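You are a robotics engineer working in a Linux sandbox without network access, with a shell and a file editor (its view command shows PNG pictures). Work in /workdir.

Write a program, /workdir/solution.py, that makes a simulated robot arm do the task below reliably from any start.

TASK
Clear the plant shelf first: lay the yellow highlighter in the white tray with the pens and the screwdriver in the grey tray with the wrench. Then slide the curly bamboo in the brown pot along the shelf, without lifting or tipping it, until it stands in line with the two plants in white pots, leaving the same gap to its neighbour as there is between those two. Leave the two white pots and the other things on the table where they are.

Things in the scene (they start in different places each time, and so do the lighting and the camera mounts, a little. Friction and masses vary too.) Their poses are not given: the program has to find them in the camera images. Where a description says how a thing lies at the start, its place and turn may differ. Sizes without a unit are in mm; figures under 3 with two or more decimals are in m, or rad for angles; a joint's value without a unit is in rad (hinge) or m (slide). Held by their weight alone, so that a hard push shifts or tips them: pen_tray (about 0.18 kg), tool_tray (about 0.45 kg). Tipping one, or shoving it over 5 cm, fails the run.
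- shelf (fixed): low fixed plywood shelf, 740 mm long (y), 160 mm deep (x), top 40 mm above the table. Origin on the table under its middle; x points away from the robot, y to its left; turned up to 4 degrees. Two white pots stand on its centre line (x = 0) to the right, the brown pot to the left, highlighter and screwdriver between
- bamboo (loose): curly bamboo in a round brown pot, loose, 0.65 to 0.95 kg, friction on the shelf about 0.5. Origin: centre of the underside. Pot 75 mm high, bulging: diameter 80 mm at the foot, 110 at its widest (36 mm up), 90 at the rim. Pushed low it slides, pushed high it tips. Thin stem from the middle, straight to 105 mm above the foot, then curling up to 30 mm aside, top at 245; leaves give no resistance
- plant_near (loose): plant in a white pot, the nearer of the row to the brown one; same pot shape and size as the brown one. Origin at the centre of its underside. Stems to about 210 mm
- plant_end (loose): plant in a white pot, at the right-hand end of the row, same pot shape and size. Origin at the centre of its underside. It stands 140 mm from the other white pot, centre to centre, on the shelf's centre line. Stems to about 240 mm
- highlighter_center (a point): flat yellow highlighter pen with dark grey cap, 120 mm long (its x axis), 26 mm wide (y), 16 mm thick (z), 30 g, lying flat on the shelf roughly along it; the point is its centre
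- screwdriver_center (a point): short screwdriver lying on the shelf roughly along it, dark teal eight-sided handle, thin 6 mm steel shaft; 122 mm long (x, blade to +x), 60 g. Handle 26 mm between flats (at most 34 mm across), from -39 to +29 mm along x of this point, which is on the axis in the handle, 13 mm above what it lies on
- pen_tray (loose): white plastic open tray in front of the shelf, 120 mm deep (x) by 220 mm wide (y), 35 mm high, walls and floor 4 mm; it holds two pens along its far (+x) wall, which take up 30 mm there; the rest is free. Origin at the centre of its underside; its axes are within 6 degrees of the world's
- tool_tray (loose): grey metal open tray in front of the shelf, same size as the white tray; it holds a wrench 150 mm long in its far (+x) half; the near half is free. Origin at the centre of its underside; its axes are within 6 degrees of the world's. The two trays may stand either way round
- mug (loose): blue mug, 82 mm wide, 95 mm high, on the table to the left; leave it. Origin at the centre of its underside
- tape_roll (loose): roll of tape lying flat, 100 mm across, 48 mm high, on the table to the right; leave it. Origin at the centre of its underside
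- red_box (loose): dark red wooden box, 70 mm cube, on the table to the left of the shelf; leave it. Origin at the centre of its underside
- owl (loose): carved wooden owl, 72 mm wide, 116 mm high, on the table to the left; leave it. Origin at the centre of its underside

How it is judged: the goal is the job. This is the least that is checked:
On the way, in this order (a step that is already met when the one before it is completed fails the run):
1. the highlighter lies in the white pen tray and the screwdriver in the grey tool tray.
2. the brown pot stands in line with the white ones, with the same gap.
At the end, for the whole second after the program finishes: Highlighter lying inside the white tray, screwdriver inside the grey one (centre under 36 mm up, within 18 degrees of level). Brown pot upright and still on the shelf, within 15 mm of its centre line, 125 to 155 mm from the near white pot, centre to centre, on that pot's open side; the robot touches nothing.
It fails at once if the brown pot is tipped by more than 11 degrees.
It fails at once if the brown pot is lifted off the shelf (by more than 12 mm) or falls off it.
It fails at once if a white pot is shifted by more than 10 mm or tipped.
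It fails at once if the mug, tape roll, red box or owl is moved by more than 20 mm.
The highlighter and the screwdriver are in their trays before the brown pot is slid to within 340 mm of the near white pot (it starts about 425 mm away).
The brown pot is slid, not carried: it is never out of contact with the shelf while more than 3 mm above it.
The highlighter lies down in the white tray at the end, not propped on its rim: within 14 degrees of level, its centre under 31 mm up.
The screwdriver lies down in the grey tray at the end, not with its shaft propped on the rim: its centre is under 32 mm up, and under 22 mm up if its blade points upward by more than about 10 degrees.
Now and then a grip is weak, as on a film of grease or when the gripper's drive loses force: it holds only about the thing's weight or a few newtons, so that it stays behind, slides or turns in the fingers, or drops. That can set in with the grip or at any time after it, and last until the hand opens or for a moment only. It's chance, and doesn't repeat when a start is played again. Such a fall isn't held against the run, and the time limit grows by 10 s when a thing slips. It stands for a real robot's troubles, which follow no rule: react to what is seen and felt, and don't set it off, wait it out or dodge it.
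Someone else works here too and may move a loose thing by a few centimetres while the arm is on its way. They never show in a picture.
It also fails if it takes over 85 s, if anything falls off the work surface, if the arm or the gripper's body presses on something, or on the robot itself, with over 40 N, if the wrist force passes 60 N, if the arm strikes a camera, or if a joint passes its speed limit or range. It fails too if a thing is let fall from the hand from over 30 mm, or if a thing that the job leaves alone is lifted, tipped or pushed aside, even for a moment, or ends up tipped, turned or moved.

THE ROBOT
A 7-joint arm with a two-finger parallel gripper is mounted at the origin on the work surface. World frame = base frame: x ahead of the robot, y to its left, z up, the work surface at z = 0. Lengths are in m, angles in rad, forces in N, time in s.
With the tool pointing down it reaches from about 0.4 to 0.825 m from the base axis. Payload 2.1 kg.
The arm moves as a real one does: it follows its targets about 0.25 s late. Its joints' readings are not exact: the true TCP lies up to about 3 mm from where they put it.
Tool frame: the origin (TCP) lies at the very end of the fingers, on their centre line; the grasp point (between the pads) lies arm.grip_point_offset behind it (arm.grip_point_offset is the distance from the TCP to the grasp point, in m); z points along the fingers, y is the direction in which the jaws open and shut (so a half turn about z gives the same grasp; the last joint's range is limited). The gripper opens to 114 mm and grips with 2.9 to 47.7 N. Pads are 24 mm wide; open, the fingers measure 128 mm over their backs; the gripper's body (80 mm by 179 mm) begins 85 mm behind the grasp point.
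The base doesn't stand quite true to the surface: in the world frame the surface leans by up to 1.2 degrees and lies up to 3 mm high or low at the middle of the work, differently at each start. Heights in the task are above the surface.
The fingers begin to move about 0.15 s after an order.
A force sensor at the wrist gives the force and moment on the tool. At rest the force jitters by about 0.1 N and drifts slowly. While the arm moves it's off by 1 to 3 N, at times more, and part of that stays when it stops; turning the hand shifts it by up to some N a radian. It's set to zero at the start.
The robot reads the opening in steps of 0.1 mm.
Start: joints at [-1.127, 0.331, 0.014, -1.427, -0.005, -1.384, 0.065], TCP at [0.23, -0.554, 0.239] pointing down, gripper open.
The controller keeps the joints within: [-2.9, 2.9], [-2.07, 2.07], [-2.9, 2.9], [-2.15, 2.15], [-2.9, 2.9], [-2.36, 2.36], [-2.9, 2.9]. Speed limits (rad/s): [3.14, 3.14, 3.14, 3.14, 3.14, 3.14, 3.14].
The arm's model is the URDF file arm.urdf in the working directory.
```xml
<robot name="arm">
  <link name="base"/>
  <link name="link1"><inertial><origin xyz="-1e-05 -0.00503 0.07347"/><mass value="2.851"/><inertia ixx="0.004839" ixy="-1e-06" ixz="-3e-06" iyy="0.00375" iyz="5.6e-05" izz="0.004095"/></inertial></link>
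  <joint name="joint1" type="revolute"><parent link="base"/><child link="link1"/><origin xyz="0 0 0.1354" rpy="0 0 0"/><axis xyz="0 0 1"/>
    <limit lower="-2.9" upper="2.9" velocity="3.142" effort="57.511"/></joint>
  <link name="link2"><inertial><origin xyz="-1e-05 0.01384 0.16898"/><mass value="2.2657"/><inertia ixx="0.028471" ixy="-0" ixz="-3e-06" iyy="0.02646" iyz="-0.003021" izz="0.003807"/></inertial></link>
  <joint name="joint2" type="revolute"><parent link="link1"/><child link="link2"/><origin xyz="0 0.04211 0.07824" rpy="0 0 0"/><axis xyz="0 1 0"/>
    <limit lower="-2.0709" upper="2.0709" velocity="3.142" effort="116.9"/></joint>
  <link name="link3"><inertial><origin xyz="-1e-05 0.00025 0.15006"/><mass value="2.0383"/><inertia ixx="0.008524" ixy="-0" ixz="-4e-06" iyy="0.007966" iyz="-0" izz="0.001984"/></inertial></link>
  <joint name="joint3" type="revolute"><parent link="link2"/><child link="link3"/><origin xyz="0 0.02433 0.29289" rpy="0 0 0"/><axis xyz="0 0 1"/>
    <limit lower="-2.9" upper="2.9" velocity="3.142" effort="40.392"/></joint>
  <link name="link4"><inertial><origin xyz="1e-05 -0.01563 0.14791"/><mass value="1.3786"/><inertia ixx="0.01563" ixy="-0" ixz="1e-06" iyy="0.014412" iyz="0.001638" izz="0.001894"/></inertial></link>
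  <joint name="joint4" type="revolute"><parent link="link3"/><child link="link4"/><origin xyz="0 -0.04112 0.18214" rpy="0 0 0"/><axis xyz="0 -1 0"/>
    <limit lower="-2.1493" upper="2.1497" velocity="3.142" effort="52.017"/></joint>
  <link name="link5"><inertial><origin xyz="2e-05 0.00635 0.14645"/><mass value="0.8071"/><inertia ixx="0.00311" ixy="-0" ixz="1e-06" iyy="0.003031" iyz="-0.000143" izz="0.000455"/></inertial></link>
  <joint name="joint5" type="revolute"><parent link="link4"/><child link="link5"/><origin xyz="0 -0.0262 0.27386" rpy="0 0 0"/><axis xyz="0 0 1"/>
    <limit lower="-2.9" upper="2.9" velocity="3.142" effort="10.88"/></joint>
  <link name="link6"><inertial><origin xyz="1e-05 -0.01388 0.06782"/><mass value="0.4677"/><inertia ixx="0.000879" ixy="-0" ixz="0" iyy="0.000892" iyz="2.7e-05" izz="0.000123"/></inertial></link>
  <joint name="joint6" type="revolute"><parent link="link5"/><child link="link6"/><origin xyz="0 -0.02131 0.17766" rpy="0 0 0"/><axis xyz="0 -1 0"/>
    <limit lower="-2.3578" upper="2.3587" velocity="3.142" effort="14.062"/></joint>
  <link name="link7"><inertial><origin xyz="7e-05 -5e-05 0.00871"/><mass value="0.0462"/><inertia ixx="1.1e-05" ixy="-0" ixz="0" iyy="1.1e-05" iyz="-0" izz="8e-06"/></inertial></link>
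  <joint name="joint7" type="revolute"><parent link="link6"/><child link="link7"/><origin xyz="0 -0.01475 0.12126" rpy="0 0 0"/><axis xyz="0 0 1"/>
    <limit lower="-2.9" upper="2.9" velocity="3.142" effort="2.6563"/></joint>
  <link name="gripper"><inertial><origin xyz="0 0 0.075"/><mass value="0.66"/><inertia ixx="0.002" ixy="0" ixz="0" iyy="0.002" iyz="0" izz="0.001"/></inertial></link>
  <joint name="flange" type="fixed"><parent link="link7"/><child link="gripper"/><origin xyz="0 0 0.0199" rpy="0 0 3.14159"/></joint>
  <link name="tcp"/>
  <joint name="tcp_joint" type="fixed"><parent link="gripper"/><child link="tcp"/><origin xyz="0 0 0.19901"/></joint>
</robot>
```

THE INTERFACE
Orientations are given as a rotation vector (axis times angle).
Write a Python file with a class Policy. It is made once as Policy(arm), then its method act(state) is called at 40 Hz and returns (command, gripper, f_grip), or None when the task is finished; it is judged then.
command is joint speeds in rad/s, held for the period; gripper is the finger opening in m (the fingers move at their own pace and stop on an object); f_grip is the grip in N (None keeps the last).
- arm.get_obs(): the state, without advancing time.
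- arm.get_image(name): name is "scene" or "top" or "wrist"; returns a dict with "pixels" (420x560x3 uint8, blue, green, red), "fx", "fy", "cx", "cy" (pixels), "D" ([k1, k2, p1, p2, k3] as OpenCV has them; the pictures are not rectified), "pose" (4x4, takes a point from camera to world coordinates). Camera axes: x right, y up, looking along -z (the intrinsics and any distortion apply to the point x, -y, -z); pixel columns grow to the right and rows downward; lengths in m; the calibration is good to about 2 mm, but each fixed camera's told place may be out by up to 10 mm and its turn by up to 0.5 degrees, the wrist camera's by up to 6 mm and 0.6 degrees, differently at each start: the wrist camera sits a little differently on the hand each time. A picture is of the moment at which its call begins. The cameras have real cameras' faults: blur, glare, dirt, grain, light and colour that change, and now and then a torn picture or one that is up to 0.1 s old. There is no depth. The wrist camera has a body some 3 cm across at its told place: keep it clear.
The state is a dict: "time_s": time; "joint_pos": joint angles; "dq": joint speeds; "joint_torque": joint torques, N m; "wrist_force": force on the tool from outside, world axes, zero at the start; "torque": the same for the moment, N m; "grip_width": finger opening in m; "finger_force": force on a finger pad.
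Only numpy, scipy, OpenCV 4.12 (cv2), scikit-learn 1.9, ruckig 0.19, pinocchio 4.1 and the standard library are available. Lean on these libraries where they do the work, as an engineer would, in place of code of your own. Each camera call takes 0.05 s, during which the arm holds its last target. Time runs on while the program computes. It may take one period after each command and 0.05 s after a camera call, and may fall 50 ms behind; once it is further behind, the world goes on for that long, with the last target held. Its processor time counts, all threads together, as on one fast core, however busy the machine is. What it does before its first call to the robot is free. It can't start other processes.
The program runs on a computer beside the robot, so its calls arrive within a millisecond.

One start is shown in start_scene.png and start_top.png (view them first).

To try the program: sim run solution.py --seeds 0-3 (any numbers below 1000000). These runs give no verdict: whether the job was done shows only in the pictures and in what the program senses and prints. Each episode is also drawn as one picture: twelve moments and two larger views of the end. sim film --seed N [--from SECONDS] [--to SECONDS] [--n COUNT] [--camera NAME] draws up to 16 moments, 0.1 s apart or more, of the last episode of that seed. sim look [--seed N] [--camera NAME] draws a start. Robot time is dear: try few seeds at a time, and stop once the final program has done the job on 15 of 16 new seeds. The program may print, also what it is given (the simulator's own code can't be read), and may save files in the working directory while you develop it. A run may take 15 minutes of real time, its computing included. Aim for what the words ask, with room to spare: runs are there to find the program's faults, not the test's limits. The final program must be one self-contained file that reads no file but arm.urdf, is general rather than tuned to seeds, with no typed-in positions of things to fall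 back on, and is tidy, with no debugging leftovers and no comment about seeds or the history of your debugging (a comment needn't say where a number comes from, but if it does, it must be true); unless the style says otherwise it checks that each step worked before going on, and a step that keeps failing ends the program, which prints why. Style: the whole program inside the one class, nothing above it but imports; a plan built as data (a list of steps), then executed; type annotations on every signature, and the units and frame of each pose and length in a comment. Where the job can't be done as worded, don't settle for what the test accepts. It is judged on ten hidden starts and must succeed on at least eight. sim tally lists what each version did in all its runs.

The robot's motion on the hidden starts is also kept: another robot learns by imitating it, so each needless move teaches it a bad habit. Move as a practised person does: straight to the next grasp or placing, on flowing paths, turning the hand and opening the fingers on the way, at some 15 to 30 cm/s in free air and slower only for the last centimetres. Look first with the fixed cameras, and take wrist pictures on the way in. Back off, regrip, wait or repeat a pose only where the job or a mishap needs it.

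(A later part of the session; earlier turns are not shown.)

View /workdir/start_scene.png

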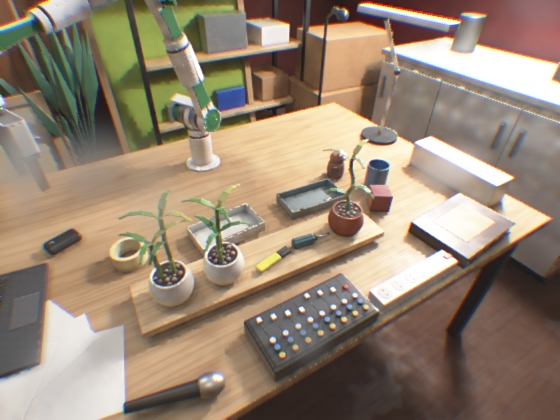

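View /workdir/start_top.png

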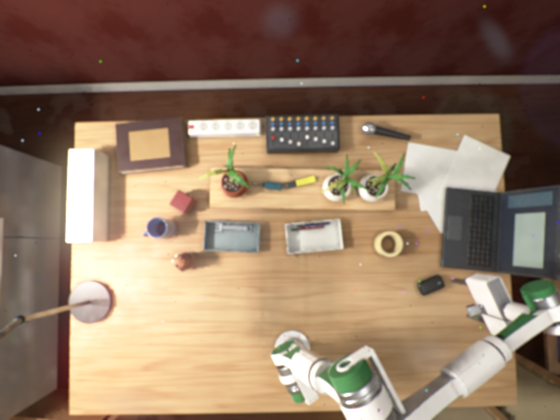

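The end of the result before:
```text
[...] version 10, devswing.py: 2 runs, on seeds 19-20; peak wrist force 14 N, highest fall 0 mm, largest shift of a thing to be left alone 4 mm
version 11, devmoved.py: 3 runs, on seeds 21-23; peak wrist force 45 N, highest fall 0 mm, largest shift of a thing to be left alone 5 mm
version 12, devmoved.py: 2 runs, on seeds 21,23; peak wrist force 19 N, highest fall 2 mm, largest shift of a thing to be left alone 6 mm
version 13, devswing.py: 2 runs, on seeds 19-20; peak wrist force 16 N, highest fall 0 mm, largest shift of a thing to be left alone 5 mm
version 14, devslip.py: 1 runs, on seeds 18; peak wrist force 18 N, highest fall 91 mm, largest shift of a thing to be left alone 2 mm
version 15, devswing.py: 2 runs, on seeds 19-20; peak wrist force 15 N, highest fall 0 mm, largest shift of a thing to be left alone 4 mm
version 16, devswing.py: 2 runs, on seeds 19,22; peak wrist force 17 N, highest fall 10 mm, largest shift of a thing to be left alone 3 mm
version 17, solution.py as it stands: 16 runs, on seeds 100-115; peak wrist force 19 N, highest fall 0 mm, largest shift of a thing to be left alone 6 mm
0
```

```bash
cd /workdir && sim tally --help; sim film --help; sim film --seed 111 --from 0 --to 24.3 --n 2 --camera top; ls data | head -50; cat dbg.txt
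```

```text
usage: sim tally [-h] [program]

positional arguments:
  program

options:
  -h, --help  show this help message and exit
usage: sim film [-h] [--seed SEED] [--from START] [--to STOP] [--n N]
                [--camera CAMERA]

options:
  -h, --help       show this help message and exit
  --seed SEED
  --from START
  --to STOP
  --n N
  --camera CAMERA
picture: /workdir/pics/part_1_111.png
dyn.pkl
p_1799224337.906.pkl
p_1799224353.191.pkl
p_1799224353.206.pkl
p_1799224353.394.pkl
p_1799224353.703.pkl
p_1799224358.132.pkl
p_1799224358.615.pkl
p_1799224358.626.pkl
p_1799224358.770.pkl
p_1799224362.959.pkl
p_1799224363.311.pkl
p_1799224363.428.pkl
r_1799225010.536_4437.pkl
r_1799225236.109_7714.pkl
r_1799225237.556_7710.pkl
r_1799225238.828_7709.pkl
r_1799225240.841_7712.pkl
r_1799225425.868_21815.pkl
r_1799225428.119_21819.pkl
r_1799225428.431_21813.pkl
r_1799225429.768_21818.pkl
r_1799225469.336_1762.pkl
r_1799225469.741_1052.pkl
r_1799225470.707_1718.pkl
r_1799225471.644_1927.pkl
r_1799225541.799_18326.pkl
r_1799225574.030_18327.pkl
r_1799225578.137_18330.pkl
r_1799225744.173_32381.pkl
r_1799225747.737_32377.pkl
r_1799225749.542_32383.pkl
r_1799225757.920_32382.pkl
r_1799225800.431_9590.pkl
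r_1799225810.842_9960.pkl
r_1799226273.710_21481.pkl
r_1799226291.107_21482.pkl
r_1799226291.129_21485.pkl
r_1799226316.242_21483.pkl
r_1799226381.916_5064.pkl
r_1799226383.069_5063.pkl
r_1799226433.316_12397.pkl
r_1799226436.595_12395.pkl
r_1799226436.774_12394.pkl
r_1799226559.054_24491.pkl
r_1799226569.797_24490.pkl
r_1799226617.237_32009.pkl
r_1799226619.171_32008.pkl
r_1799226689.148_6437.pkl
r_1799226752.331_10371.pkl


import pickle, time, os
Base = Policy
class Policy(Base):
    def __init__(s, arm):
        super().__init__(arm); s.L=[]; s.V=[]; s.M=[]
    def look(s, cam, frames=1):
        v=super().look(cam,frames); v.cam=cam; v.t=s.state['time_s']; v.i=len(s.V); s.V.append(v); return v
    def locate(s, v, name, g, r):
        m=super().locate(v,name,g,r); s.M.append((v.i,name,m.pose.copy(),m.score,m.seen,'loc')); return m
    def orient(s,v,name,f):
        m=super().orient(v,name,f)
        if m is not f: print('flip',round(s.state['time_s'],2),m.pose.round(3))
        return m
    def track_in_hand(s, v):
        super().track_in_hand(v); h=s.hold; s.M.append((v.i,h.item,np.array([*h.sightings[-1],h.rise,h.lean,h.facing]),0,0,'hand'))
    def find_stray(s,item,*a):
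        r=super().find_stray(item,*a); s.M.append((len(s.V)-1,item,s.poses[item].copy(),float(r),0,'any')); return r
    def act(s, st):
        t=time.process_time()
        try: r=super().act(st)
        except Exception:
            import traceback; traceback.print_exc(); print(traceback.format_exc()); r=None
        g=s.program; names=[]
        while g is not None and hasattr(g,'gi_code'): names.append(g.gi_code.co_name); g=g.gi_yieldfrom
        s.L.append(dict(st=st,plan=s.planned(),act=s.hand_pose(s.forward(st['joint_pos'])),where='/'.join(names[2:]),cpu=time.process_time()-t,r=r))
        if r is None:
            a=dict(wrist=s.arm.get_image('wrist'),scene=s.arm.get_image('scene'),top=s.arm.get_image('top'),st=st)
            n=f'data/r_{time.time():.3f}_{os.getpid()}.pkl'
            pickle.dump(dict(L=s.L,V=[dict(vars(v),pixels=(cv2.imencode('.jpg',v.pixels[...,:3],[1,95])[1],cv2.imencode('.png',v.pixels[...,3])[1])) for v in s.V],M=s.M,end=a,plane=s.plane,err=s.scene_errors,poses=s.poses,scene=s.scene_xy),open(n,'wb')); print(n)
        return r
```

```bash
cd /workdir && python -c "
import cv2;print(cv2.imread('pics/part_1_111.png').shape)"; for s in $(seq 100 115); do sim film --seed $s --n 2 --camera top; done | tee films.txt
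```

View /workdir/pics/part_1_111.png

```text
(450, 1200, 3)
picture: /workdir/pics/part_2_100.png
picture: /workdir/pics/part_3_101.png
picture: /workdir/pics/part_4_102.png
picture: /workdir/pics/part_5_103.png
picture: /workdir/pics/part_6_104.png
picture: /workdir/pics/part_7_105.png
picture: /workdir/pics/part_8_106.png
picture: /workdir/pics/part_9_107.png
picture: /workdir/pics/part_10_108.png
picture: /workdir/pics/part_11_109.png
picture: /workdir/pics/part_12_110.png
picture: /workdir/pics/part_13_111.png
picture: /workdir/pics/part_14_112.png
picture: /workdir/pics/part_15_113.png
picture: /workdir/pics/part_16_114.png
picture: /workdir/pics/part_17_115.png
```

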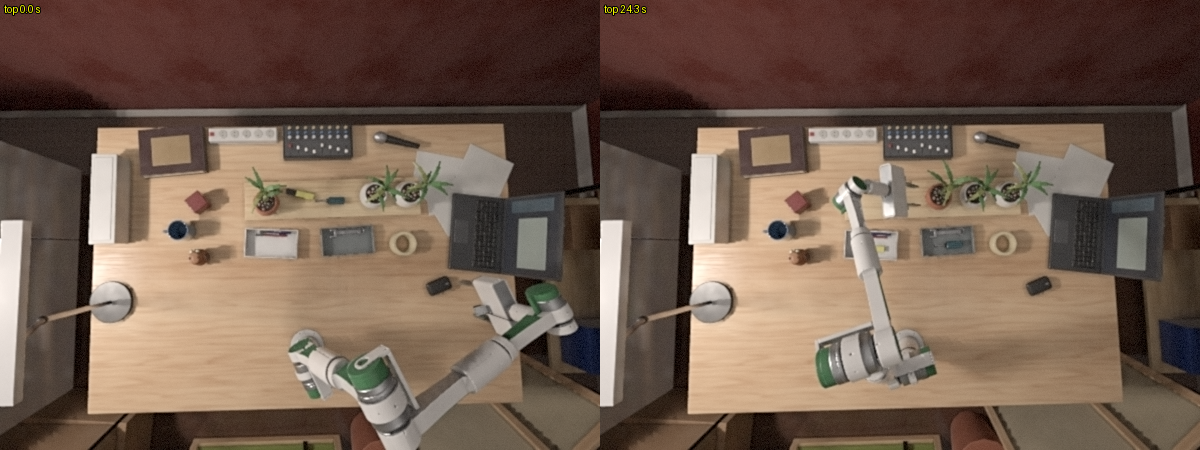

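```bash
cd /workdir && cat > df.py <<'E'
import re,cv2,numpy as np
o=[]
for f in re.findall(r'/workdir/pics/\S+',open('films.txt').read()):
    im=cv2.imread(f).astype(np.float32);a,b=im[150:290,140:470],im[150:290,740:1070]
    la,lb=[np.log(cv2.GaussianBlur(x,(0,0),.6)+15) for x in (a,b)]
    d=lb-la; d-=np.median(d,axis=(0,1))
    c=cv2.resize(np.clip(128+260*d,0,255).astype(np.uint8),None,fx=2.8,fy=2.8,interpolation=cv2.INTER_CUBIC)
    cv2.putText(c,f.split('_')[-1][:-4],(5,22),0,.8,(0,255,255),2);o.append(c)
for k in (0,1):
    p=o[8*k:8*k+8];cv2.imwrite(f'pics/d{k}.png',np.vstack([np.hstack(p[i:i+2]) for i in range(0,8,2)]))
E
python df.py
```

View /workdir/pics/d0.png

View /workdir/pics/d1.png

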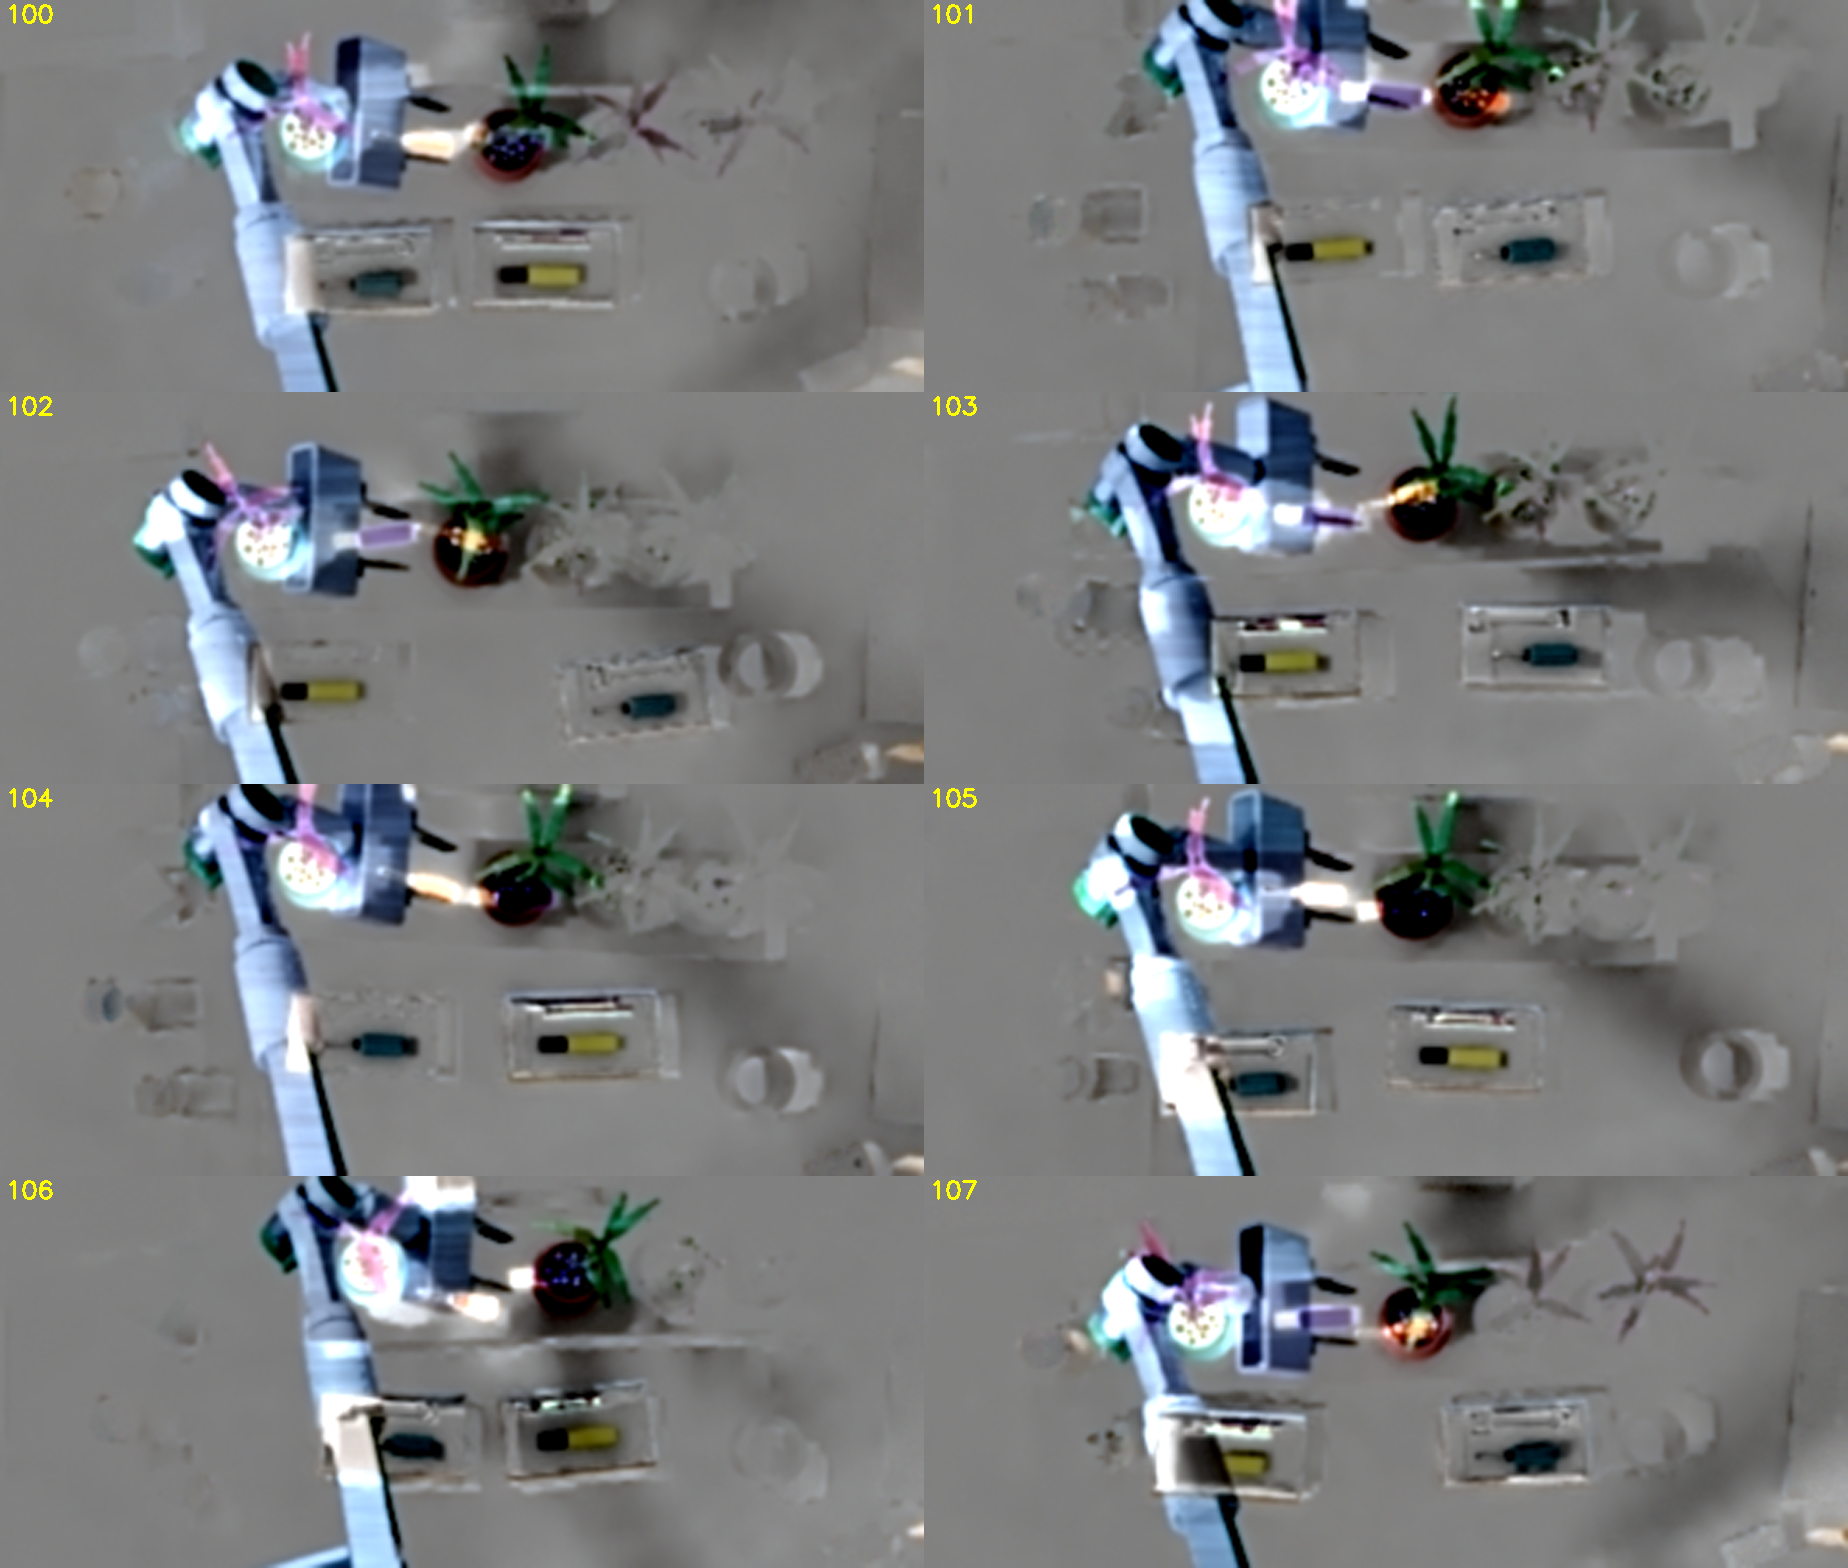

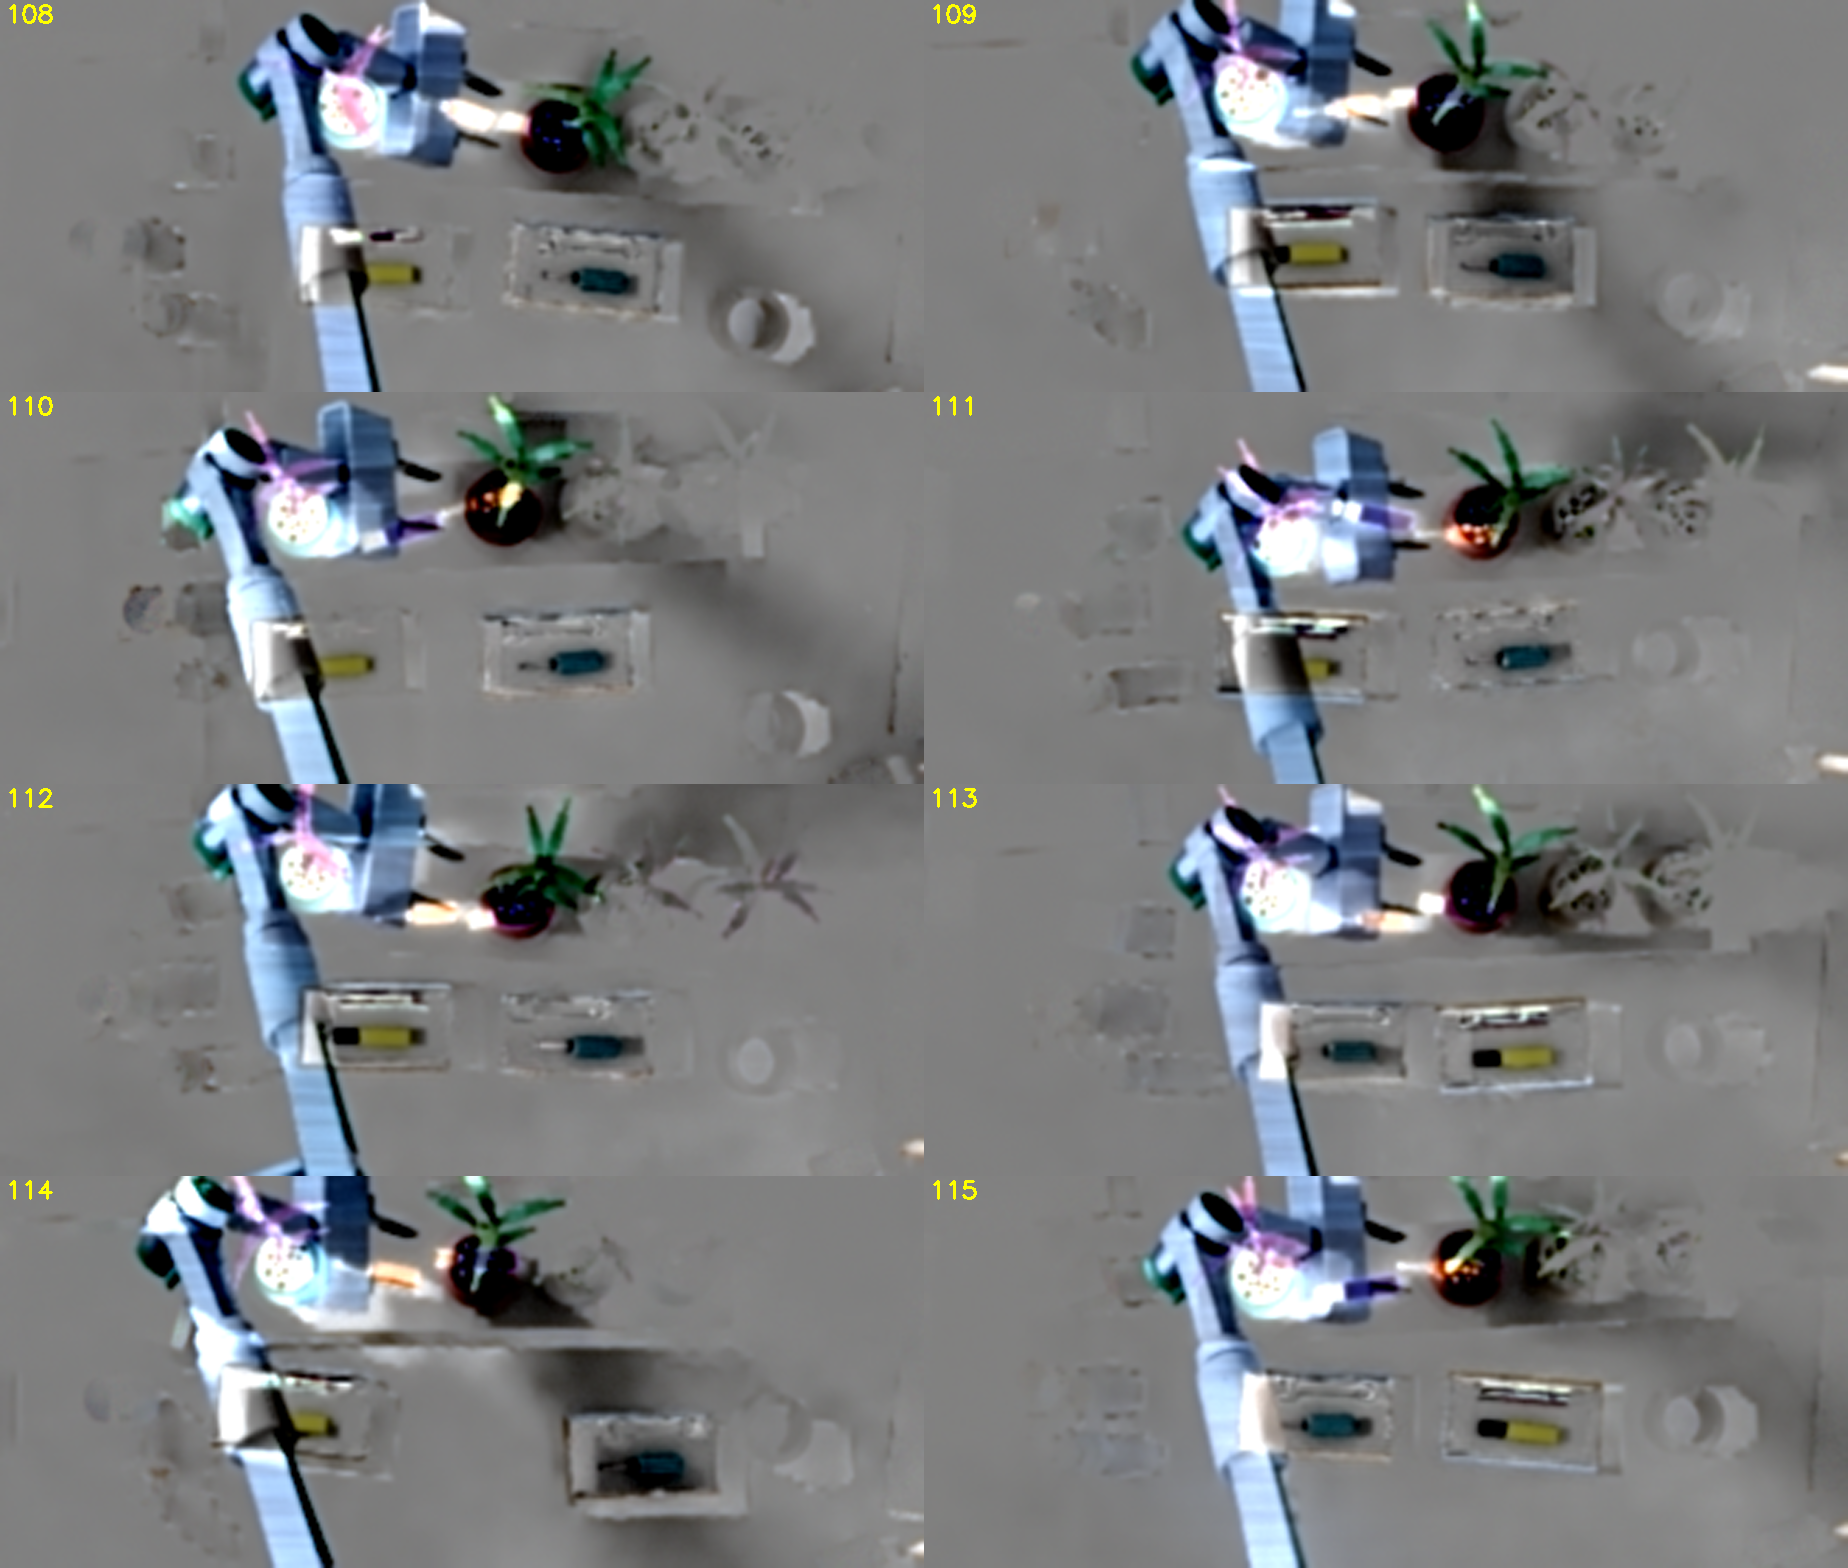

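```bash
cd /workdir && python - <<'E'
import pickle,glob,numpy as np
np.set_printoptions(precision=1,suppress=True,linewidth=200)
fs=sorted(glob.glob('data/r_*.pkl'))
for f in fs[-7:-4]:
    L=pickle.load(open(f,'rb'))['L']
    w=[l['where'] for l in L]
    ends=[i for i in range(1,len(L)) if w[i-1].startswith('lay/touch') and not w[i].startswith('lay/touch')]
    print(f,set(w) if not ends else '')
    for e in ends[:2]:
        r=L[e]['act']
        for l in L[e-24:e+26:2]:
            print(f"{l['st']['time_s']:.2f} {l['where'][:22]:22}",'plan',(l['plan']-r)[:3]*1e3,'act',(l['act']-r)[:3]*1e3,'F',np.array(l['st']['wrist_force']),round(l['st']['grip_width']*1e3,1))
        print()
E
```

```text
data/r_1799226617.237_32009.pkl 
7.95 lay/touch/advance      plan [-0.2  0.   7.5] act [ 0.2  0.3 13.7] F [-0.5 -0.2 -1. ] 26.0
8.00 lay/touch/advance      plan [-0.2  0.   6.3] act [ 0.1  0.3 12.6] F [-0.1 -0.2 -1.3] 26.0
8.05 lay/touch/advance      plan [-0.2  0.   5.1] act [-0.   0.2 11.4] F [-0.2 -0.  -1.3] 26.0
8.10 lay/touch/advance      plan [-0.2  0.   3.9] act [-0.1  0.1 10.2] F [ 0.1 -0.1 -0.9] 26.0
8.15 lay/touch/advance      plan [-0.2  0.   2.7] act [-0.2  0.   9. ] F [ 0.1  0.3 -1. ] 26.0
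8.20 lay/touch/advance      plan [-0.2  0.   1.5] act [-0.2 -0.1  7.9] F [-0.1 -0.1 -1.1] 26.0
8.25 lay/touch/advance      plan [-0.2  0.   0.3] act [-0.2  0.   6.6] F [ 0.  -0.2 -1. ] 26.0
8.30 lay/touch/advance      plan [-0.2  0.  -0.9] act [-0.2  0.   5.4] F [-0.1 -0.  -0.6] 26.0
8.35 lay/touch/advance      plan [-0.2  0.  -2.1] act [-0.2  0.1  4.3] F [-0.2  0.2 -1.1] 26.0
8.40 lay/touch/advance      plan [-0.2  0.  -3.3] act [-0.1  0.1  3.1] F [ 0.1  0.2 -1.3] 26.0
8.45 lay/touch/advance      plan [-0.2  0.  -4.5] act [-0.1  0.1  1.9] F [ 0.3 -0.1 -1. ] 26.0
8.50 lay/touch/advance      plan [-0.2  0.  -5.7] act [-0.1  0.1  0.7] F [ 0.4 -0.  -1.3] 26.0
8.55 lay/wait               plan [-0.2  0.   3. ] act [0. 0. 0.] F [-0.1  0.9  4.9] 26.0
8.60 lay/wait               plan [-0.2  0.   3. ] act [ 0.  -0.1 -0.1] F [-2.2  3.4 16.1] 26.0
8.65 lay/wait               plan [-0.2  0.   3. ] act [ 0.  -0.1 -0.1] F [-2.2  3.6 16.3] 26.0
8.70 lay/wait               plan [-0.2  0.   3. ] act [ 0.1 -0.1 -0.1] F [-1.8  2.6 12.9] 26.0
8.75 lay/wait               plan [-0.2  0.   3. ] act [-1.1 -0.1 -0.3] F [-2.9  0.8  5.7] 28.9
8.80 lay/withdraw/move/adva plan [-0.2  0.2  3.1] act [-2.6 -0.1 -0.2] F [-4.2  1.1  6.2] 34.3
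8.85 lay/withdraw/move/adva plan [-0.1  0.8  4. ] act [-2.  -0.6 -0.1] F [-0.9  0.6  2.2] 37.9
8.90 lay/withdraw/move/adva plan [-0.   1.5  6.4] act [-2.3 -0.6  0. ] F [-1.4  0.1  1.4] 39.3
8.95 lay/withdraw/move/adva plan [ 0.   2.2 10.7] act [-2.4 -0.5  0.3] F [-0.5  0.3 -0.9] 39.8
9.00 lay/withdraw/move/adva plan [ 0.1  3.  17. ] act [-1.6 -0.5  1. ] F [-0.1 -0.  -0.8] 39.9
9.05 lay/withdraw/move/adva plan [ 0.2  3.7 25.4] act [-0.9 -0.3  2.3] F [-0.  -0.3 -1.1] 40.0
9.10 lay/withdraw/move/adva plan [ 0.2  4.4 35.7] act [-1.7  0.5  4.7] F [ 0.1 -0.6 -1.3] 40.0
9.15 lay/withdraw/move/adva plan [ 0.3  5.2 47.6] act [-2.6  1.3  8.5] F [-0.7 -0.3 -1.6] 40.0

15.85 lay/touch/advance      plan [-0.  -0.1  7.8] act [ 0.8  0.6 14. ] F [ 0.1  0.6 -0.4] 25.9
15.90 lay/touch/advance      plan [-0.  -0.1  6.6] act [ 0.6  0.5 12.8] F [-0.   0.4 -0.7] 25.9
15.95 lay/touch/advance      plan [-0.  -0.1  5.4] act [ 0.5  0.4 11.7] F [-0.1 -0.1 -1. ] 25.9
16.00 lay/touch/advance      plan [-0.  -0.1  4.2] act [ 0.4  0.3 10.5] F [ 0.2  0.4 -1.3] 25.9
16.05 lay/touch/advance      plan [-0.  -0.1  3. ] act [0.2 0.2 9.3] F [ 0.2  0.8 -1.1] 25.9
16.10 lay/touch/advance      plan [-0.  -0.1  1.8] act [0.2 0.1 8.1] F [ 0.3  0.5 -0.7] 25.9
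16.15 lay/touch/advance      plan [-0.  -0.1  0.6] act [0.1 0.1 6.9] F [-0.5  0.3 -0.7] 25.9
16.20 lay/touch/advance      plan [-0.  -0.1 -0.6] act [0.1 0.1 5.7] F [-0.   0.3 -0.7] 25.9
16.25 lay/touch/advance      plan [-0.  -0.1 -1.8] act [0.1 0.  4.5] F [-0.4  0.4 -0.7] 25.9
16.30 lay/touch/advance      plan [-0.  -0.1 -3. ] act [0.1 0.  3.3] F [-0.4  0.2 -0.7] 25.9
16.35 lay/touch/advance      plan [-0.  -0.1 -4.2] act [0.  0.  2.1] F [-0.1  0.3 -0.9] 25.9
16.40 lay/touch/advance      plan [-0.  -0.1 -5.4] act [0.  0.  0.9] F [-0.4  0.2 -0.6] 25.9
16.45 lay/wait               plan [-0.  -0.1  3. ] act [0. 0. 0.] F [-0.4  0.3  4.4] 25.9
16.50 lay/wait               plan [-0.  -0.1  3. ] act [ 0.  -0.  -0.1] F [-0.8  1.  13.2] 25.9
16.55 lay/wait               plan [-0.  -0.1  3. ] act [ 0.  -0.  -0.1] F [-0.9  1.1 13.2] 25.9
16.60 lay/wait               plan [-0.  -0.1  3. ] act [ 0.   0.  -0.1] F [-0.6  0.9 10.9] 25.9
16.65 lay/wait               plan [-0.  -0.1  3. ] act [-1.3 -0.2 -0.2] F [-0.9  1.3  6.6] 28.8
16.70 lay/withdraw/move/adva plan [-0.  -0.1  3.1] act [-3.6 -0.4 -0. ] F [-4.1  1.1  7.6] 34.2
16.75 lay/withdraw/move/adva plan [-0.  -0.1  4. ] act [-3.2 -0.7  0.1] F [-0.8 -0.2  2.2] 37.9
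16.80 lay/withdraw/move/adva plan [-0.  -0.1  6.4] act [-3.3 -0.8  0.2] F [-1.6  0.2  1.7] 39.3
16.85 lay/withdraw/move/adva plan [-0.  -0.1 10.7] act [-3.  -0.5  0.4] F [-0.8  0.2 -0.8] 39.8
16.90 lay/withdraw/move/adva plan [-0.  -0.1 17. ] act [-1.3 -0.   1. ] F [-0.2 -0.1 -0.9] 39.9
16.95 lay/withdraw/move/adva plan [-0.  -0.1 25.4] act [-1.4 -0.   2.4] F [-0.2  0.5 -0.6] 40.0
17.00 lay/withdraw/move/adva plan [-0.  -0.1 35.7] act [-2.7 -0.5  4.6] F [ 0.1  0.7 -1.4] 40.0
17.05 lay/withdraw/move/adva plan [-0.  -0.1 47.6] act [-3.3 -0.8  8.4] F [-0.4  0.  -1.3] 40.0

data/r_1799226619.171_32008.pkl 
7.91 lay/touch/advance      plan [-0.1 -0.1  7.5] act [ 0.2 -1.2 13.6] F [ 1.6  0.1 -0.3] 26.0
7.96 lay/touch/advance      plan [-0.1 -0.1  6.3] act [ 0.1 -1.  12.5] F [ 1.1  0.3 -0.3] 26.0
8.01 lay/touch/advance      plan [-0.1 -0.1  5.1] act [ 0.1 -0.8 11.4] F [ 1.1  0.4 -0.1] 26.0
8.06 lay/touch/advance      plan [-0.1 -0.1  3.9] act [ 0.  -0.5 10.2] F [ 1.2  0.8 -0.5] 26.0
8.11 lay/touch/advance      plan [-0.1 -0.1  2.7] act [ 0.  -0.4  9. ] F [ 1.4  0.5 -0. ] 26.0
8.16 lay/touch/advance      plan [-0.1 -0.1  1.5] act [ 0.  -0.3  7.8] F [ 1.7  0.6 -0.1] 26.0
8.21 lay/touch/advance      plan [-0.1 -0.1  0.3] act [-0.  -0.2  6.7] F [ 1.4  0.3 -0.4] 26.0
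8.26 lay/touch/advance      plan [-0.1 -0.1 -0.9] act [-0.  -0.1  5.5] F [ 0.6  0.2 -0.5] 26.0
8.31 lay/touch/advance      plan [-0.1 -0.1 -2.1] act [-0.  -0.   4.3] F [ 0.5 -0.  -0.6] 26.0
8.36 lay/touch/advance      plan [-0.1 -0.1 -3.3] act [-0.  -0.   3.1] F [ 1.1  0.1 -0.4] 26.0
8.41 lay/touch/advance      plan [-0.1 -0.1 -4.5] act [0.  0.  1.9] F [ 1.3  0.  -0.4] 26.0
8.46 lay/touch/advance      plan [-0.1 -0.1 -5.7] act [0.  0.  0.7] F [ 1.2 -0.1 -0.4] 26.0
8.51 lay/wait               plan [-0.1 -0.1  3. ] act [0. 0. 0.] F [1.8 0.2 8.2] 26.0
8.56 lay/wait               plan [-0.1 -0.1  3. ] act [-0.  0. -0.] F [ 1.5  0.7 13.7] 26.0
8.61 lay/wait               plan [-0.1 -0.1  3. ] act [-0.   0.  -0.1] F [ 1.3  0.6 13.8] 26.0
8.66 lay/wait               plan [-0.1 -0.1  3. ] act [-0.  0. -0.] F [ 1.4  0.5 11.5] 26.0
8.71 lay/wait               plan [-0.1 -0.1  3. ] act [-0.9  0.2 -0.2] F [ 1.  -0.5  2.1] 28.9
8.76 lay/withdraw/move/adva plan [-0.1 -0.1  3.1] act [-3.5  0.4 -0.2] F [-2.3  0.4  8.5] 34.3
8.81 lay/withdraw/move/adva plan [-0.1 -0.1  4. ] act [-4.7  0.4 -0. ] F [-1.5  0.6  3.8] 37.9
8.86 lay/withdraw/move/adva plan [-0.1 -0.1  6.4] act [-4.2  0.1  0.1] F [-0.3 -0.4  1.1] 39.3
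8.91 lay/withdraw/move/adva plan [-0.1 -0.1 10.7] act [-2.3  1.   0.2] F [ 0.1 -0.2  0.7] 39.8
8.96 lay/withdraw/move/adva plan [-0.1 -0.1 17. ] act [0.3 1.6 0.9] F [ 2.  -0.  -0.3] 39.9
9.01 lay/withdraw/move/adva plan [-0.1 -0.1 25.4] act [-0.8  2.1  2.2] F [ 1.   0.3 -0.1] 40.0
9.06 lay/withdraw/move/adva plan [-0.1 -0.1 35.7] act [-2.4  1.7  4.5] F [ 1.2  0.3 -0.5] 40.0
9.11 lay/withdraw/move/adva plan [-0.1 -0.1 47.6] act [-2.9  0.9  8.4] F [ 1.1 -0.8 -0.3] 40.0

15.38 lay/touch/advance      plan [-0.1 -0.1  7.8] act [ 0.7 -0.1 13.4] F [1.3 0.  0. ] 25.9
15.43 lay/touch/advance      plan [-0.1 -0.1  6.6] act [ 0.7 -0.4 12.5] F [ 1.4  0.  -0.1] 25.9
15.48 lay/touch/advance      plan [-0.1 -0.1  5.4] act [ 0.5 -0.6 11.4] F [1.  0.6 0.1] 25.9
15.53 lay/touch/advance      plan [-0.1 -0.1  4.2] act [ 0.4 -0.6 10.3] F [ 0.8  0.4 -0.2] 25.9
15.58 lay/touch/advance      plan [-0.1 -0.1  3. ] act [ 0.3 -0.6  9.2] F [ 0.8 -0.2 -0.1] 25.9
15.63 lay/touch/advance      plan [-0.1 -0.1  1.8] act [ 0.3 -0.5  8. ] F [ 0.7  0.2 -0.3] 25.9
15.68 lay/touch/advance      plan [-0.1 -0.1  0.6] act [ 0.2 -0.4  6.9] F [ 1.2  0.1 -0.3] 25.9
15.73 lay/touch/advance      plan [-0.1 -0.1 -0.6] act [ 0.2 -0.3  5.7] F [ 1.   0.1 -0.1] 25.9
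15.78 lay/touch/advance      plan [-0.1 -0.1 -1.8] act [ 0.1 -0.2  4.5] F [ 1.4  0.1 -0.1] 25.9
15.83 lay/touch/advance      plan [-0.1 -0.1 -3. ] act [ 0.1 -0.1  3.3] F [ 1.1  0.5 -0.2] 25.9
15.88 lay/touch/advance      plan [-0.1 -0.1 -4.2] act [ 0.1 -0.1  2.1] F [ 0.9  0.3 -0. ] 25.9
15.93 lay/touch/advance      plan [-0.1 -0.1 -5.4] act [ 0.  -0.   0.9] F [1.  0.5 0.1] 25.9
15.98 lay/wait               plan [-0.1 -0.1  3. ] act [0. 0. 0.] F [0.9 0.6 7.2] 25.9
16.03 lay/wait               plan [-0.1 -0.1  3. ] act [-0.  -0.  -0.1] F [ 0.8  1.2 15.4] 25.9
16.08 lay/wait               plan [-0.1 -0.1  3. ] act [-0.   0.  -0.1] F [ 0.8  1.  11.8] 25.9
16.13 lay/wait               plan [-0.1 -0.1  3. ] act [-0. -0. -0.] F [ 1.   0.6 10.3] 25.9
16.18 lay/wait               plan [-0.1 -0.1  3. ] act [-1.4 -0.1  0.1] F [0.3 0.5 6.2] 28.8
16.23 lay/withdraw/move/adva plan [-0.1 -0.1  3.1] act [-3.6 -0.6  0.4] F [-3.4  0.9  7.5] 34.2
16.28 lay/withdraw/move/adva plan [-0.1 -0.1  4. ] act [-3.3 -0.5  0.5] F [-0.4  0.1  3.4] 37.9
16.33 lay/withdraw/move/adva plan [-0.1 -0.1  6.4] act [-3.2 -0.5  0.7] F [-0.5  0.3  1.5] 39.3
16.38 lay/withdraw/move/adva plan [-0.1 -0.1 10.7] act [-2.4 -0.4  0.8] F [ 0.4 -0.1 -0. ] 39.8
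16.43 lay/withdraw/move/adva plan [-0.1 -0.1 17. ] act [0.4 0.3 1.6] F [ 3.1  0.8 -0.3] 39.9
16.48 lay/withdraw/move/adva plan [-0.1 -0.1 25.4] act [-0.2  0.2  3.1] F [ 0.4 -0.1 -0. ] 40.0
16.53 lay/withdraw/move/adva plan [-0.1 -0.1 35.7] act [-0.3  0.   5.7] F [ 0.6 -0.8 -0.1] 40.0
16.58 lay/withdraw/move/adva plan [-0.1 -0.1 47.6] act [0.1 0.1 9.6] F [ 1.3 -0.6 -0.7] 40.0

data/r_1799226689.148_6437.pkl 
22.32 lay/touch/advance      plan [-0.6  0.1  7.6] act [ 1.2 -0.3 12.5] F [ 0.1 -0.5 -0.9] 25.9
22.38 lay/touch/advance      plan [-0.6  0.1  6.5] act [ 1.  -0.3 11.2] F [-0.   0.2 -0.3] 25.9
22.43 lay/touch/advance      plan [-0.6  0.1  5.3] act [ 0.8 -0.2 10.3] F [-0.1  0.1  0.3] 25.9
22.48 lay/touch/advance      plan [-0.6  0.1  4.1] act [ 0.8 -0.   9.5] F [ 0.5 -0.3 -0.1] 25.9
22.52 lay/touch/advance      plan [-0.6  0.1  2.9] act [0.8 0.3 8.6] F [-0.1 -0.1 -0.4] 25.9
22.57 lay/touch/advance      plan [-0.6  0.1  1.7] act [0.8 0.3 7.6] F [ 0.2 -0.2 -0.3] 25.9
22.62 lay/touch/advance      plan [-0.6  0.1  0.5] act [0.5 0.3 6.6] F [ 0.1 -0.4 -0.6] 25.9
22.68 lay/touch/advance      plan [-0.6  0.1 -0.7] act [0.4 0.3 5.5] F [ 0.  -0.4 -0.4] 25.9
22.73 lay/touch/advance      plan [-0.6  0.1 -1.9] act [0.3 0.2 4.3] F [ 0.  -0.1 -0.8] 25.9
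22.77 lay/touch/advance      plan [-0.6  0.1 -3.1] act [0.2 0.2 3.1] F [ 0.3 -0.5 -0.7] 25.9
22.82 lay/touch/advance      plan [-0.6  0.1 -4.3] act [0.1 0.2 2. ] F [ 0.  -0.4 -0.1] 25.9
22.88 lay/touch/advance      plan [-0.6  0.1 -5.5] act [0.  0.2 0.8] F [-0.  -0.2  0. ] 25.9
22.93 lay/wait               plan [-0.6  0.1  3. ] act [0. 0. 0.] F [0.4 1.8 5.8] 25.9
22.98 lay/wait               plan [-0.6  0.1  3. ] act [-0.  -0.1 -0.4] F [ 1.1  3.2 12.2] 25.9
23.02 lay/wait               plan [-0.6  0.1  3. ] act [-0.   0.  -0.4] F [ 1.2  2.  10.3] 25.9
23.07 lay/wait               plan [-0.6  0.1  3. ] act [-0.  -0.  -0.4] F [1.  1.9 9. ] 25.9
23.12 lay/wait               plan [-0.6  0.1  3. ] act [-1.3  0.1  0.2] F [0.2 1.5 6.6] 28.8
23.18 lay/withdraw/move/adva plan [-0.5  0.2  3.1] act [-3.7  0.2  1.1] F [-2.5  2.   7.8] 34.2
23.23 lay/withdraw/move/adva plan [-0.3  1.1  4. ] act [-4.6 -0.4  1.6] F [-2.   0.8  5.6] 37.9
23.27 lay/withdraw/move/adva plan [-0.1  3.2  6.4] act [-4.8 -0.7  1.9] F [-1.   0.9  4.6] 39.3
23.32 lay/withdraw/move/adva plan [-0.   6.3 10.7] act [-5.  -0.7  2.1] F [-1.3  0.3  2.6] 39.8
23.38 lay/withdraw/move/adva plan [ 0.1  9.8 17. ] act [-4.3 -0.6  2.4] F [-1.4 -1.   0.2] 39.9
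23.43 lay/withdraw/move/adva plan [ 0.2 13.  25.4] act [-0.6  0.6  2.9] F [ 0.5 -1.3 -0.3] 40.0
23.48 lay/withdraw/move/adva plan [ 0.3 15.8 35.7] act [-0.6  3.2  5.3] F [-1.4 -0.  -0.3] 40.0
23.52 lay/withdraw/move/adva plan [ 0.4 18.7 47.5] act [0.3 5.3 9.2] F [-0.6 -0.5  0. ] 40.0

38.48 lay/touch/advance      plan [-0.  -0.4  7.5] act [ 0.1 -0.3 11.7] F [ 0.4 -0.1 -0.4] 27.8
38.53 lay/touch/advance      plan [-0.  -0.4  6.3] act [ 0.3 -0.6 11.1] F [ 0.2 -0.1 -0.4] 27.8
38.58 lay/touch/advance      plan [-0.  -0.4  5.1] act [ 0.3 -0.7 10.3] F [ 0.  -0.1 -0.7] 27.8
38.63 lay/touch/advance      plan [-0.  -0.4  3.9] act [ 0.4 -0.8  9.5] F [-0.2 -0.3 -0.7] 27.8
38.68 lay/touch/advance      plan [-0.  -0.4  2.7] act [ 0.5 -0.6  8.6] F [ 0.3 -0.2 -0.2] 27.8
38.73 lay/touch/advance      plan [-0.  -0.4  1.5] act [ 0.5 -0.6  7.6] F [ 0.3 -0.1 -0.4] 27.8
38.78 lay/touch/advance      plan [-0.  -0.4  0.3] act [ 0.4 -0.5  6.6] F [ 0.6 -0.3 -0.3] 27.8
38.83 lay/touch/advance      plan [-0.  -0.4 -0.9] act [ 0.3 -0.4  5.4] F [ 0.5  0.  -0.7] 27.8
38.88 lay/touch/advance      plan [-0.  -0.4 -2.1] act [ 0.3 -0.4  4.3] F [ 0.3 -0.5 -0.8] 27.8
38.93 lay/touch/advance      plan [-0.  -0.4 -3.3] act [ 0.3 -0.3  3.1] F [ 0.2 -0.4 -0.9] 27.8
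38.98 lay/touch/advance      plan [-0.  -0.4 -4.5] act [ 0.2 -0.2  1.9] F [ 0.5 -0.1 -0.4] 27.8
39.03 lay/touch/advance      plan [-0.  -0.4 -5.7] act [ 0.1 -0.2  0.8] F [0.2 0.1 1. ] 27.8
39.08 lay/wait               plan [-0.  -0.4  3. ] act [0. 0. 0.] F [0.1 1.  3.9] 27.8
39.13 lay/wait               plan [-0.  -0.4  3. ] act [-0.2  0.1 -0.5] F [0.7 1.  7.7] 27.8
39.18 lay/wait               plan [-0.  -0.4  3. ] act [-0.2  0.1 -0.4] F [0.5 0.4 5.8] 27.8
39.23 lay/wait               plan [-0.  -0.4  3. ] act [-0.2  0.1 -0.4] F [0.7 0.5 5.7] 27.8
39.28 lay/wait               plan [-0.  -0.4  3. ] act [ 1.   0.9 -0.6] F [-0.1 -0.8  0. ] 30.7
39.33 lay/withdraw/move/adva plan [-0.  -0.4  3.1] act [ 1.4  0.8 -0. ] F [ 0.1 -0.   0.2] 36.1
39.38 lay/withdraw/move/adva plan [-0.  -0.4  4. ] act [0.9 0.5 0.7] F [-0.1 -0.8  0.1] 39.9
39.43 lay/withdraw/move/adva plan [-0.  -0.4  6.4] act [1.6 0.8 1.3] F [ 1.   0.6 -0.1] 41.1
39.48 lay/withdraw/move/adva plan [-0.  -0.4 10.7] act [1.2 0.6 2. ] F [ 0.2  0.1 -0.1] 41.6
39.53 lay/withdraw/move/adva plan [-0.  -0.4 17. ] act [1.3 0.6 3. ] F [0.5 0.4 0.1] 41.7
39.58 lay/withdraw/move/adva plan [-0.  -0.4 25.4] act [1.  0.4 4.5] F [ 0.2  0.4 -0.2] 41.8
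39.63 lay/withdraw/move/adva plan [-0.  -0.4 35.7] act [0.7 0.2 6.9] F [ 0.   0.6 -0.4] 41.8
39.68 lay/withdraw/move/adva plan [-0.  -0.4 47.4] act [ 0.5  0.  10.5] F [ 0.5 -0.2 -0.7] 41.8
```

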